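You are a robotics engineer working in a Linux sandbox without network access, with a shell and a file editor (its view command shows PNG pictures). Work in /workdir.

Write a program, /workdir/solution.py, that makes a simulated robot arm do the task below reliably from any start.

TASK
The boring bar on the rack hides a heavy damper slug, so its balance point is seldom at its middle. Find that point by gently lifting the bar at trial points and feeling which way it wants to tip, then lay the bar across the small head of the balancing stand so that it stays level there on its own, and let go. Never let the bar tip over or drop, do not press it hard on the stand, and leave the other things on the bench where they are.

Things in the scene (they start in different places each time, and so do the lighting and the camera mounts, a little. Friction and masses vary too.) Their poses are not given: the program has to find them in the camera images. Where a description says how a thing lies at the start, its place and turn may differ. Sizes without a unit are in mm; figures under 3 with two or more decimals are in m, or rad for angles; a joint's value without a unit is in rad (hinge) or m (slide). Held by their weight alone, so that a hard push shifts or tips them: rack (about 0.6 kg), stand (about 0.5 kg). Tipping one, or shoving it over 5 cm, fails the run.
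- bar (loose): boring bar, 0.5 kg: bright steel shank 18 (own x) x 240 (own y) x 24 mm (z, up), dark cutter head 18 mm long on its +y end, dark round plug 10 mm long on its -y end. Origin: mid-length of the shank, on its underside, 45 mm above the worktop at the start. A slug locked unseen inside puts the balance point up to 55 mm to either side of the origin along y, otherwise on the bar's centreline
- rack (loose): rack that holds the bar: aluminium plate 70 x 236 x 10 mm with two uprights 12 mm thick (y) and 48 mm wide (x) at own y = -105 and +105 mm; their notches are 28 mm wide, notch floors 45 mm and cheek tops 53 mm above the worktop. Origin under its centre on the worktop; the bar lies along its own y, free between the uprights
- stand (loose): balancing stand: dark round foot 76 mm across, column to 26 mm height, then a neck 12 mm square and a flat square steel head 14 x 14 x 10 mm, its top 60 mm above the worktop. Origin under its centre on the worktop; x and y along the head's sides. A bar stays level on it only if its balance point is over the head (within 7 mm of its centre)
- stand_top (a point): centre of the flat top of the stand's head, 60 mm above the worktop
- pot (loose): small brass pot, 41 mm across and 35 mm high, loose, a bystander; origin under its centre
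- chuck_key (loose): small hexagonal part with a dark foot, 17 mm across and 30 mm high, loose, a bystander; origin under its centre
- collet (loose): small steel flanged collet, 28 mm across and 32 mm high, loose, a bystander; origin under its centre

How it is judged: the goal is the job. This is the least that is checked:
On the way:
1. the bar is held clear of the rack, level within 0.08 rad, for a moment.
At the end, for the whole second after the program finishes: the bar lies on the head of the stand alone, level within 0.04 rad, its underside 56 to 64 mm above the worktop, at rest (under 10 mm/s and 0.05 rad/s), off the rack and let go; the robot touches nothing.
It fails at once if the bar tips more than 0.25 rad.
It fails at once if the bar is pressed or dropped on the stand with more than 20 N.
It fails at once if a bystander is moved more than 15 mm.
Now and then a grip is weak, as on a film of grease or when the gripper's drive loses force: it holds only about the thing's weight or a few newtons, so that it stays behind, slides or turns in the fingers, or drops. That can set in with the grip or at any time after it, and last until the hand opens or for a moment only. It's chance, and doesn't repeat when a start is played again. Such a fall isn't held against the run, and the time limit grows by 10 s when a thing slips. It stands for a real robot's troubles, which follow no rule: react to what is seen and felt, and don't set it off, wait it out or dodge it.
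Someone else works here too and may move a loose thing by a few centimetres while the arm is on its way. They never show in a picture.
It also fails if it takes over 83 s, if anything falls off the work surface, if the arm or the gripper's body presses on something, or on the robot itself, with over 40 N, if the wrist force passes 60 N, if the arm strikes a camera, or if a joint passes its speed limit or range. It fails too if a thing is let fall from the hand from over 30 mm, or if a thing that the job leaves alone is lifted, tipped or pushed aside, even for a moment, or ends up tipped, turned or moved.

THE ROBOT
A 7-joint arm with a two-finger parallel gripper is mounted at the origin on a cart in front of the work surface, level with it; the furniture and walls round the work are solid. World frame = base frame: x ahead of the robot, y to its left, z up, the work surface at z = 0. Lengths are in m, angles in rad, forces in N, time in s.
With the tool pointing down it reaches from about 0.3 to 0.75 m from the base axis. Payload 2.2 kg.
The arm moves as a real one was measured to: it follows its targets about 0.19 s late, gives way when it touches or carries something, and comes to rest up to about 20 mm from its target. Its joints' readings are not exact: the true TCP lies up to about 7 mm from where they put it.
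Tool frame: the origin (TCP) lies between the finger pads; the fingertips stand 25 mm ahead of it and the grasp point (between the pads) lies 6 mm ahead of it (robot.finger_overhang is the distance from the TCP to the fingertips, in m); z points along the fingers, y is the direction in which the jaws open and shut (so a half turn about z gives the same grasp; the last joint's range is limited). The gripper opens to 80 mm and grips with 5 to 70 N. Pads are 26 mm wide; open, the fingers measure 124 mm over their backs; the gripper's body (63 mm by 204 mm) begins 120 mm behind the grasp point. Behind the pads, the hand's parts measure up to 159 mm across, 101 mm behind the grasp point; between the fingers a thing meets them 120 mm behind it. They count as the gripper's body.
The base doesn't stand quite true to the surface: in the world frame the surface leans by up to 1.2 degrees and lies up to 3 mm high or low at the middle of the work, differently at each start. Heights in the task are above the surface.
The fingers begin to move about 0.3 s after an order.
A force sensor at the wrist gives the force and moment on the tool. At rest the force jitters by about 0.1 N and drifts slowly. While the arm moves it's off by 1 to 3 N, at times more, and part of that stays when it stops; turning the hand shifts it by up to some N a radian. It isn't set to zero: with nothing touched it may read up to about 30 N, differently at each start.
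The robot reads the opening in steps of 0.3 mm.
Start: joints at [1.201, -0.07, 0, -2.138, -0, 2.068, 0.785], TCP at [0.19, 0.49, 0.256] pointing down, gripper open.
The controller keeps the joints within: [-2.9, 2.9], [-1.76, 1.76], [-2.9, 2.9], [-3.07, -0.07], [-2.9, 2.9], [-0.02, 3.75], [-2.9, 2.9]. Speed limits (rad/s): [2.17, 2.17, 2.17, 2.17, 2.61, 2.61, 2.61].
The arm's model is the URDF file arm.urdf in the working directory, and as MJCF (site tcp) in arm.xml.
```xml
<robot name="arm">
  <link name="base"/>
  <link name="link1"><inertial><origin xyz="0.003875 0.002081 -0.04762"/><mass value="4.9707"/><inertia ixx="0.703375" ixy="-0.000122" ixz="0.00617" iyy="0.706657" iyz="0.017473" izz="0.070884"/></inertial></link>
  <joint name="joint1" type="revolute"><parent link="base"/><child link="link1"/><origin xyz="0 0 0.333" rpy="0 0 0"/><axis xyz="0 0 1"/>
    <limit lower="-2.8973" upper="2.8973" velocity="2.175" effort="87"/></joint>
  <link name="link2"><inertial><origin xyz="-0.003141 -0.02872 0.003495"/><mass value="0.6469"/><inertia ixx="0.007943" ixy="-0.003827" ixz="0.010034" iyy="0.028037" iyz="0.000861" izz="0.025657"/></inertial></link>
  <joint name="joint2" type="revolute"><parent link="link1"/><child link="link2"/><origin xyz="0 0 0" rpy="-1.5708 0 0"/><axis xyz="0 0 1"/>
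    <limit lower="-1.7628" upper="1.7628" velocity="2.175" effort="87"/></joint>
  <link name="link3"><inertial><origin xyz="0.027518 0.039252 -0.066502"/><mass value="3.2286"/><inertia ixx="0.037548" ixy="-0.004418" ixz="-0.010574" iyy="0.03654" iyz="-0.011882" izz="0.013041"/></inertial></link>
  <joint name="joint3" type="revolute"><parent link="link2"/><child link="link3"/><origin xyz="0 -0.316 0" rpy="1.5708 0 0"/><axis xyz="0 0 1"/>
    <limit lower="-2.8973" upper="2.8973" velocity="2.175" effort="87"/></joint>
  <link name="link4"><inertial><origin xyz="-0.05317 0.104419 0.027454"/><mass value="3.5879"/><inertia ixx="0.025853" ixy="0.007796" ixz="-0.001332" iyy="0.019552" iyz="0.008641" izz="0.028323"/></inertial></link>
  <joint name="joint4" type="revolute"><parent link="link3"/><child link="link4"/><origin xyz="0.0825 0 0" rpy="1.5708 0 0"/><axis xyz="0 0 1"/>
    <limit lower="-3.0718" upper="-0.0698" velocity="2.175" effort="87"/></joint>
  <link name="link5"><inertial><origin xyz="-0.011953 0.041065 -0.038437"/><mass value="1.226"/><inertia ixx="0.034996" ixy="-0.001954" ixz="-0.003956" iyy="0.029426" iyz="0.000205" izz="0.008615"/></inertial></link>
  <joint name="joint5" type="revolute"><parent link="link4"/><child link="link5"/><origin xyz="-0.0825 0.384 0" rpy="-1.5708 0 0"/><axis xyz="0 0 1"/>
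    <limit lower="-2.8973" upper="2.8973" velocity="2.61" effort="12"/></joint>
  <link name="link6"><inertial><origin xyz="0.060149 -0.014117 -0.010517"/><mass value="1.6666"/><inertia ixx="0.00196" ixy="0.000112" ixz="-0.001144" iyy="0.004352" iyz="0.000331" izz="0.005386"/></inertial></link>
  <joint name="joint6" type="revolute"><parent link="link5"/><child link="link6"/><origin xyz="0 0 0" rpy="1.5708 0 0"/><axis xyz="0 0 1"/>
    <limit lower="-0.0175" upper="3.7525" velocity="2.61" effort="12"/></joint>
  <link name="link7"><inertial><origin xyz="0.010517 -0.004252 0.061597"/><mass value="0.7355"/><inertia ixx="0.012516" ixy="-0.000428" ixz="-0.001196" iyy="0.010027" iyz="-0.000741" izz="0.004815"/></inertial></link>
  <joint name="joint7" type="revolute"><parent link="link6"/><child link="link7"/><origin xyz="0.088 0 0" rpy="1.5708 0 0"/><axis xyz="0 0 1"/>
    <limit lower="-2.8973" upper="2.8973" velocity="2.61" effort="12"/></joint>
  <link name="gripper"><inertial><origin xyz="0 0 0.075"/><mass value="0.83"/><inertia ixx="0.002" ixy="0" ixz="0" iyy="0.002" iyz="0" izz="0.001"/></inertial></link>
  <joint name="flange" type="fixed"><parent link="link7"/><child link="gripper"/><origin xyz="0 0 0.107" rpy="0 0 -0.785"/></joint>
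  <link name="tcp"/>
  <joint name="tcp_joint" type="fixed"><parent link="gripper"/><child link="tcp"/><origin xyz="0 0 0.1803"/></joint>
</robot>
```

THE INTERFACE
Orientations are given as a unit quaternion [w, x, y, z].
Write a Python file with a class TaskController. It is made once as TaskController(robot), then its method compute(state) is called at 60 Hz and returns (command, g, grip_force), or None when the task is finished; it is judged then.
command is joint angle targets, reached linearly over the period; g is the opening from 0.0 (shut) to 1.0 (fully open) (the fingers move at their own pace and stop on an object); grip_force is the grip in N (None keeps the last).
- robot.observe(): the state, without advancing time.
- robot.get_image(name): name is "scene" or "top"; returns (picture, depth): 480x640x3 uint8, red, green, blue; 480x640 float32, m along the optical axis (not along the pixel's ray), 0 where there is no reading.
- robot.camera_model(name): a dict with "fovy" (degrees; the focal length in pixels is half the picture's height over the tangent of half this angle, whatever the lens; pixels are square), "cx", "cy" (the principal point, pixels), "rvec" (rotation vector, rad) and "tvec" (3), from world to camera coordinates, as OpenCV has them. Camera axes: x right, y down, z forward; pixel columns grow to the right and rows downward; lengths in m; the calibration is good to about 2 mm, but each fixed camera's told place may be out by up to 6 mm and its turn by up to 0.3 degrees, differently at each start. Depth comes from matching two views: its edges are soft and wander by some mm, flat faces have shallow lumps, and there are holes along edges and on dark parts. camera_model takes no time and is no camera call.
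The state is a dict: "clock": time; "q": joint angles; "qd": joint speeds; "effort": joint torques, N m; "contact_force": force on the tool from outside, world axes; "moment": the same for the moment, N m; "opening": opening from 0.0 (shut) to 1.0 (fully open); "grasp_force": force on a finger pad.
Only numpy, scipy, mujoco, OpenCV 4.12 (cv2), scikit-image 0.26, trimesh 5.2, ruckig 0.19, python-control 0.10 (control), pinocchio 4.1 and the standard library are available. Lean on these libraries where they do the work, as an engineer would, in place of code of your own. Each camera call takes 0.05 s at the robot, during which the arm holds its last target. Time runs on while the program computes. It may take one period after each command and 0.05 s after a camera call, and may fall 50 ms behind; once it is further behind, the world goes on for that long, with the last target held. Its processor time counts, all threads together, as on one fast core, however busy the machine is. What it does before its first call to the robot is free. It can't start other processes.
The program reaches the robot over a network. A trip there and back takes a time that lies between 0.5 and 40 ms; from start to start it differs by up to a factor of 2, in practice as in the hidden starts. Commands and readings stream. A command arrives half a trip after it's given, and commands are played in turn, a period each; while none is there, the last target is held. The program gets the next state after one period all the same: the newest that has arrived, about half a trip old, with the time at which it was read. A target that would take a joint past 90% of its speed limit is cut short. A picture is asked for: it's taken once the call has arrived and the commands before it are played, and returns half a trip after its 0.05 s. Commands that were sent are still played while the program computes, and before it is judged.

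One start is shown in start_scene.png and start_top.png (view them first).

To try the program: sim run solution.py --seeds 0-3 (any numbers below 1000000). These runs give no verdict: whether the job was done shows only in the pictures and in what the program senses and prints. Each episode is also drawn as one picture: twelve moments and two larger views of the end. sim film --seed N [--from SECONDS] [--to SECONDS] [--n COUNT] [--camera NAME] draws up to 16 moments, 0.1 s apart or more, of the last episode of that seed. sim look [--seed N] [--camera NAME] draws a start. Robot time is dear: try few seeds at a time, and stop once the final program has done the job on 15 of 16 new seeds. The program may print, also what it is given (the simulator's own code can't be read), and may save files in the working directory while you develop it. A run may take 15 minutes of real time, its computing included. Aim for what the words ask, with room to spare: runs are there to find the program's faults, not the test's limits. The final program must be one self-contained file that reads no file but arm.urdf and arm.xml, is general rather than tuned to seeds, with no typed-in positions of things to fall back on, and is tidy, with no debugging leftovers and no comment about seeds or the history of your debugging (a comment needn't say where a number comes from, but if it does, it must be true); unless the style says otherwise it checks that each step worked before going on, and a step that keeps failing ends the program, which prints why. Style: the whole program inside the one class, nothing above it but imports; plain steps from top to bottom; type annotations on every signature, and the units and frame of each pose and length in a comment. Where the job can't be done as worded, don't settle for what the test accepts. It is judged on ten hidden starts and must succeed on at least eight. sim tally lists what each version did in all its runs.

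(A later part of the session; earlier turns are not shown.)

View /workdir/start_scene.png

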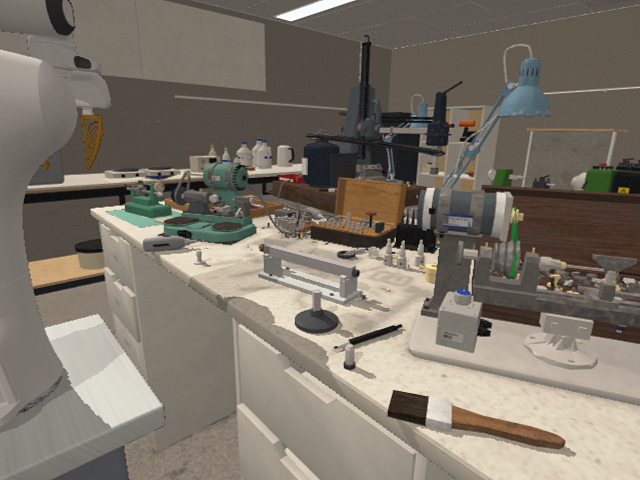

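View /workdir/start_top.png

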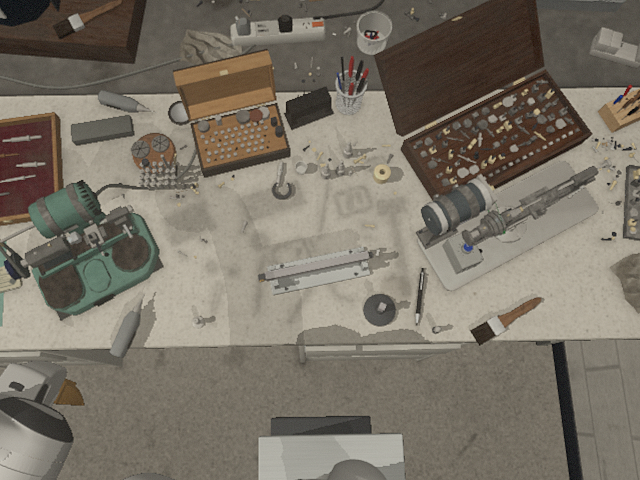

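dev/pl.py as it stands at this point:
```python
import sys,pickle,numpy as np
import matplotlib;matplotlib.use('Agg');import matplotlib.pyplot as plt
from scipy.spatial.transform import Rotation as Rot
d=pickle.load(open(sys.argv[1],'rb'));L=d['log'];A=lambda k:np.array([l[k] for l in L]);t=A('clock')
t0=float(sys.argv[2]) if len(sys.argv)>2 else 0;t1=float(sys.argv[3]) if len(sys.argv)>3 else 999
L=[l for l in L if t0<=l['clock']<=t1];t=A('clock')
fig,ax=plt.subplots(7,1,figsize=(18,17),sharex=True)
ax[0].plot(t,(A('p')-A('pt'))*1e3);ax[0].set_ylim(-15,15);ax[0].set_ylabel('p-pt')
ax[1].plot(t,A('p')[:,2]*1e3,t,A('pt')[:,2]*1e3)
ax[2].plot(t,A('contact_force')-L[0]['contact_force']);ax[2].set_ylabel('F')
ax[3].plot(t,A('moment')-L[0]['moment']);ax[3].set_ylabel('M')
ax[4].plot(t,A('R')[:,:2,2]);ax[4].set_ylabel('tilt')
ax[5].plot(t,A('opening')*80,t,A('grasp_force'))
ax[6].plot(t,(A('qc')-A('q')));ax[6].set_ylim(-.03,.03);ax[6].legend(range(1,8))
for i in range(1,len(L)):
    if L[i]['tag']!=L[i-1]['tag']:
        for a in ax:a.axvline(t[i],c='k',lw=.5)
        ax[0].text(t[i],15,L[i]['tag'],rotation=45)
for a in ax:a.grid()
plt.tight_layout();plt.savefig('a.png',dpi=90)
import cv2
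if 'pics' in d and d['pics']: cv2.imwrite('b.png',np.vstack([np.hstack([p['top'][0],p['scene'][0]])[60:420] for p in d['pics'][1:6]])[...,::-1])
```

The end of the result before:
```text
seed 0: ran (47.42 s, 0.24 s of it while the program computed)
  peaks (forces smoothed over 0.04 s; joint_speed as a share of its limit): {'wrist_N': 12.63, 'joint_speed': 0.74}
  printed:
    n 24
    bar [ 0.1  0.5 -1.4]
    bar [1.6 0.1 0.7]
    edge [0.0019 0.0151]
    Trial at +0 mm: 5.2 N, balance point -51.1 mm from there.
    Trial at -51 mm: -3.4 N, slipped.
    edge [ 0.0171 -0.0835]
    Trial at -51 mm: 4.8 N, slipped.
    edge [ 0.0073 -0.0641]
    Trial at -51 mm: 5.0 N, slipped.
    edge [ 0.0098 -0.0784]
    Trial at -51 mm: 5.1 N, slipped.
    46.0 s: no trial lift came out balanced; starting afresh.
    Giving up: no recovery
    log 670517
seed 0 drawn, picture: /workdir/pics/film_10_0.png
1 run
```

```bash
cd /workdir/dev; python pl.py r_670517.pkl; python - <<'E'
import pickle,cv2,numpy as np
d=pickle.load(open('r_670517.pkl','rb'))
S=[s for s in d['shots'] if s['name']=='scene'][-4:]
z=lambda a:cv2.resize(a[...,::-1],None,fx=5,fy=5,interpolation=cv2.INTER_CUBIC)
a=[z(s['im'][0][200:320,250:400]) for s in S]
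cv2.imwrite('b.png',np.vstack([np.hstack(a[:2]),np.hstack(a[2:])]))
E
```

View /workdir/dev/a.png

View /workdir/dev/b.png

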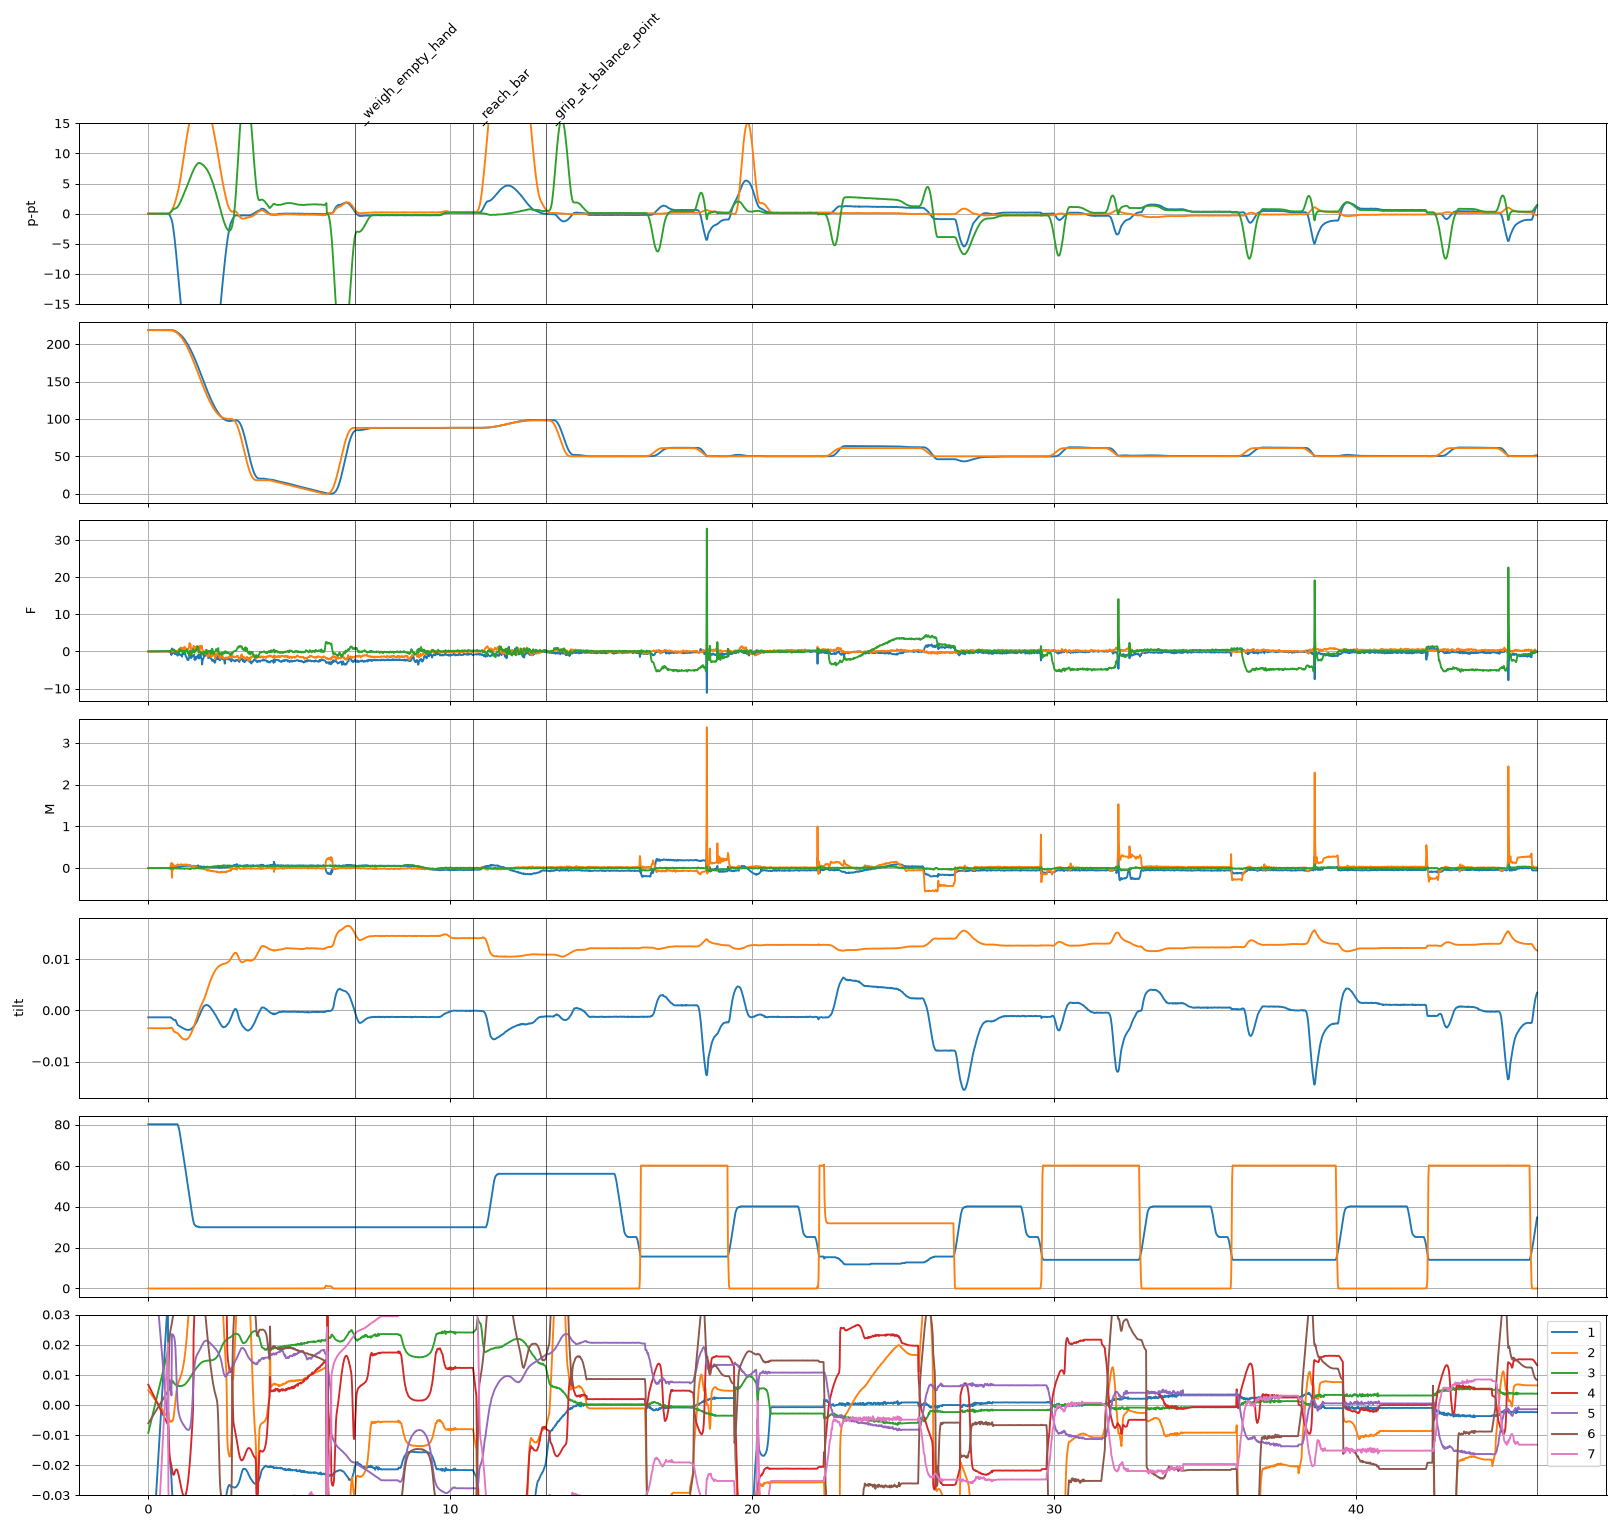

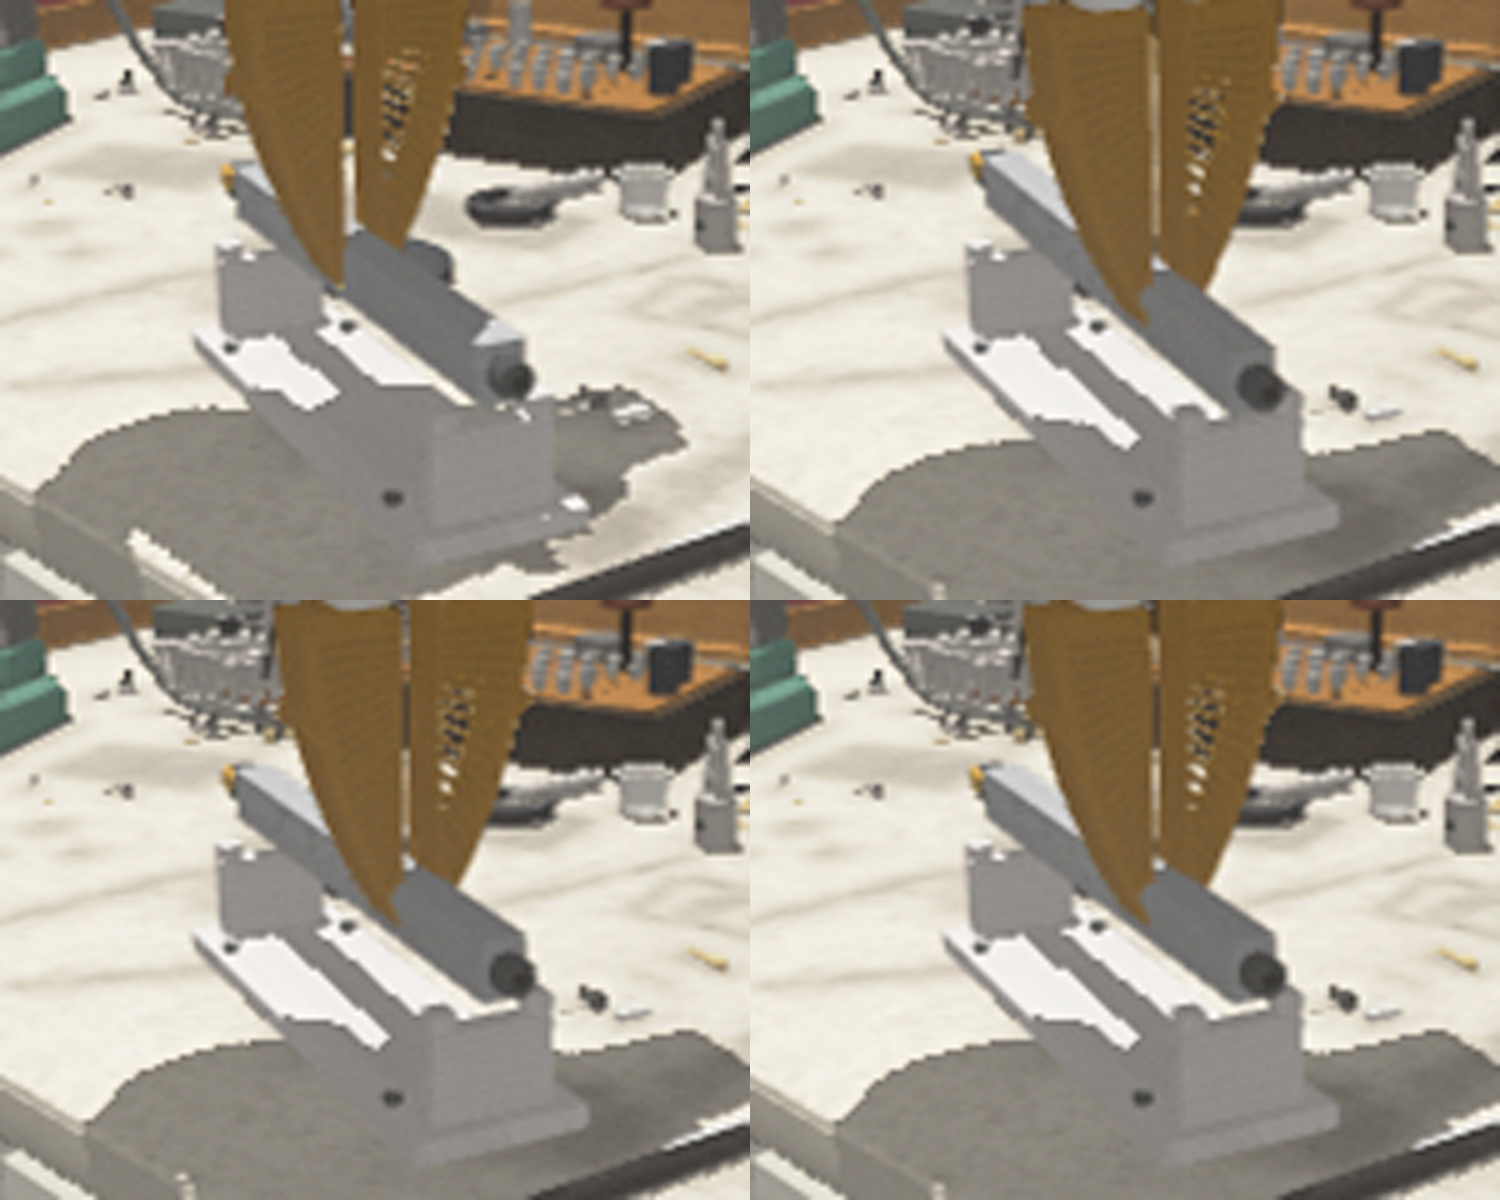

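```bash
cd /workdir/dev; python - <<'E'
import pickle,numpy as np,cv2
np.set_printoptions(precision=3,suppress=True,linewidth=170)
d=pickle.load(open('r_670517.pkl','rb'))
for l in d['log']:
    t=l['clock']
    if (16.2<t<17.4 or 22<t<23.3 or 29.4<t<30.6) and round(t*60)%4==0: print(round(t,2),l['p']*1e3,round(l['opening']*80,1),round(l['grasp_force'],1),l['contact_force'],l['moment'])
S=[s for s in d['shots'] if s['name']=='scene'][-4:]
z=lambda a:cv2.resize(a[...,::-1],None,fx=14,fy=14,interpolation=cv2.INTER_CUBIC)
a=[z(s['im'][0][230:290,305:365]) for s in S]
cv2.imwrite('b.png',np.hstack(a[:2]))
E
```

View /workdir/dev/b.png

View /workdir/pics/film_10_0.png

```text
16.27 [487.899 -44.275  50.097] 18.8 0.0 [  3.578   7.114 -12.147] [ 0.113 -0.216 -0.082]
16.33 [487.913 -44.247  50.101] 15.6 60.0 [  3.271   6.96  -11.905] [ 0.014 -0.226 -0.128]
16.4 [487.871 -44.231  50.072] 15.6 60.0 [  3.203   6.819 -12.356] [-0.018 -0.196 -0.133]
16.47 [487.893 -44.247  50.086] 15.6 60.0 [  3.162   6.891 -12.343] [-0.005 -0.218 -0.13 ]
16.53 [487.881 -44.23   50.082] 15.6 60.0 [  3.173   6.881 -12.208] [-0.016 -0.21  -0.142]
16.6 [487.914 -44.24   50.106] 15.6 60.0 [  3.363   6.857 -12.11 ] [-0.012 -0.207 -0.137]
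16.67 [487.938 -44.245  50.184] 15.6 60.0 [  3.166   7.338 -14.725] [ 0.058 -0.163 -0.095]
16.73 [488.067 -44.244  50.388] 15.6 60.0 [  2.925   7.574 -15.313] [ 0.103 -0.07  -0.119]
16.8 [488.418 -44.305  51.194] 15.6 60.0 [  3.637   7.479 -16.904] [ 0.28  -0.251 -0.099]
16.87 [488.767 -44.314  52.565] 15.6 60.0 [  3.791   7.426 -17.528] [ 0.376 -0.285 -0.087]
16.93 [489.091 -44.33   54.514] 15.6 60.0 [  4.1     7.033 -17.488] [ 0.371 -0.303 -0.082]
17.0 [489.324 -44.276  56.754] 15.6 60.0 [  3.713   7.253 -17.045] [ 0.372 -0.316 -0.083]
17.07 [489.441 -44.263  58.762] 15.6 60.0 [  3.766   7.229 -16.865] [ 0.388 -0.305 -0.089]
17.13 [489.394 -44.245  60.165] 15.6 60.0 [  3.8     7.629 -16.316] [ 0.378 -0.317 -0.071]
17.2 [489.163 -44.211  60.85 ] 15.6 60.0 [  3.714   7.313 -17.136] [ 0.368 -0.286 -0.078]
17.27 [488.979 -44.188  61.261] 15.6 60.0 [  3.571   7.478 -17.208] [ 0.363 -0.292 -0.088]
17.33 [488.842 -44.162  61.433] 15.6 60.0 [  3.569   7.489 -17.257] [ 0.374 -0.297 -0.085]
22.07 [473.915 -93.199  50.114] 25.1 0.0 [  4.084   7.584 -12.121] [ 0.129 -0.221 -0.085]
22.13 [473.915 -93.179  50.107] 22.9 0.0 [  3.86    7.613 -12.212] [ 0.124 -0.211 -0.086]
22.2 [473.606 -93.148  49.913] 17.5 4.7 [  3.81    7.767 -12.327] [ 0.126 -0.377 -0.065]
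22.27 [473.725 -93.184  49.951] 15.6 60.0 [  3.611   7.79  -12.257] [ 0.124 -0.191 -0.081]
22.33 [473.697 -93.174  49.933] 15.6 60.0 [  3.639   7.854 -12.306] [ 0.149 -0.191 -0.072]
22.4 [473.71  -93.176  49.941] 14.6 43.2 [  3.447   7.822 -12.172] [ 0.145 -0.176 -0.081]
22.47 [473.697 -93.179  49.923] 15.3 32.4 [  3.411   7.762 -12.235] [ 0.156 -0.137 -0.089]
22.53 [473.725 -93.171  49.96 ] 15.3 31.8 [  3.716   7.807 -12.788] [ 0.138 -0.18  -0.079]
22.6 [473.82  -93.201  50.144] 15.3 31.8 [  3.214   7.884 -15.503] [ 0.133 -0.087 -0.078]
22.67 [474.063 -93.255  50.668] 15.3 31.8 [  3.228   7.509 -15.692] [ 0.132 -0.097 -0.078]
22.73 [474.373 -93.307  52.143] 15.3 31.8 [  3.111   7.785 -15.42 ] [ 0.121 -0.101 -0.08 ]
22.8 [474.681 -93.324  54.68 ] 14.9 31.8 [  3.323   7.999 -15.829] [ 0.147 -0.091 -0.075]
22.87 [474.928 -93.337  57.884] 14.6 31.8 [  3.954   8.363 -15.417] [ 0.131 -0.099 -0.081]
22.93 [474.974 -93.284  60.849] 13.7 31.8 [  3.012   8.217 -14.975] [ 0.111 -0.122 -0.082]
23.0 [474.943 -93.246  62.94 ] 12.7 31.8 [  3.258   7.192 -14.793] [ 0.093 -0.171 -0.079]
23.07 [475.011 -93.265  63.706] 11.8 31.8 [  3.226   7.079 -13.831] [ 0.093 -0.115 -0.077]
23.13 [474.996 -93.262  63.726] 11.8 31.8 [  3.593   7.031 -14.324] [ 0.064 -0.162 -0.073]
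23.2 [474.982 -93.274  63.711] 11.8 31.8 [  3.465   7.103 -14.368] [ 0.078 -0.179 -0.072]
23.27 [475.003 -93.254  63.754] 11.8 31.8 [  3.734   7.094 -14.548] [ 0.07  -0.205 -0.078]
29.47 [473.911 -93.674  49.728] 25.1 0.0 [  3.519   7.74  -12.002] [ 0.125 -0.201 -0.079]
29.53 [473.943 -93.664  49.748] 21.6 0.0 [  3.431   7.71  -12.365] [ 0.124 -0.209 -0.08 ]
29.6 [473.735 -93.606  49.675] 15.9 24.4 [  4.137   7.583 -12.508] [ 0.11  -0.369 -0.113]
29.67 [473.747 -93.614  49.734] 14.0 60.0 [  4.087   7.435 -13.467] [ 0.076 -0.375 -0.108]
29.73 [473.746 -93.605  49.732] 14.0 60.0 [  4.174   7.393 -13.18 ] [ 0.059 -0.384 -0.119]
29.8 [473.743 -93.63   49.733] 14.0 60.0 [  3.719   7.418 -12.656] [ 0.086 -0.294 -0.097]
29.87 [473.729 -93.618  49.715] 14.0 60.0 [  3.813   7.475 -12.618] [ 0.086 -0.296 -0.103]
29.93 [473.803 -93.62   49.805] 14.0 60.0 [  4.179   7.487 -14.383] [ 0.056 -0.388 -0.107]
30.0 [473.706 -93.636  49.87 ] 14.0 60.0 [  3.938   7.575 -16.712] [ 0.08  -0.316 -0.093]
30.07 [473.26  -93.501  50.108] 14.0 60.0 [  3.8     7.372 -17.494] [ 0.109 -0.255 -0.088]
30.13 [472.821 -93.377  51.031] 14.0 60.0 [  3.275   7.63  -17.496] [ 0.131 -0.214 -0.091]
30.2 [472.716 -93.336  52.952] 14.0 60.0 [  3.475   7.451 -17.576] [ 0.121 -0.21  -0.085]
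30.27 [472.967 -93.355  55.649] 14.0 60.0 [  3.875   7.991 -17.246] [ 0.178 -0.236 -0.084]
30.33 [473.329 -93.394  58.373] 14.0 60.0 [  3.621   7.412 -16.821] [ 0.109 -0.226 -0.084]
30.4 [473.653 -93.421  60.531] 14.0 60.0 [  4.053   7.582 -16.918] [ 0.138 -0.243 -0.082]
30.47 [473.798 -93.453  61.797] 14.0 60.0 [  3.923   7.541 -16.925] [ 0.123 -0.24  -0.089]
30.53 [473.918 -93.474  62.095] 14.0 60.0 [  4.118   7.438 -17.038] [ 0.117 -0.273 -0.082]
```

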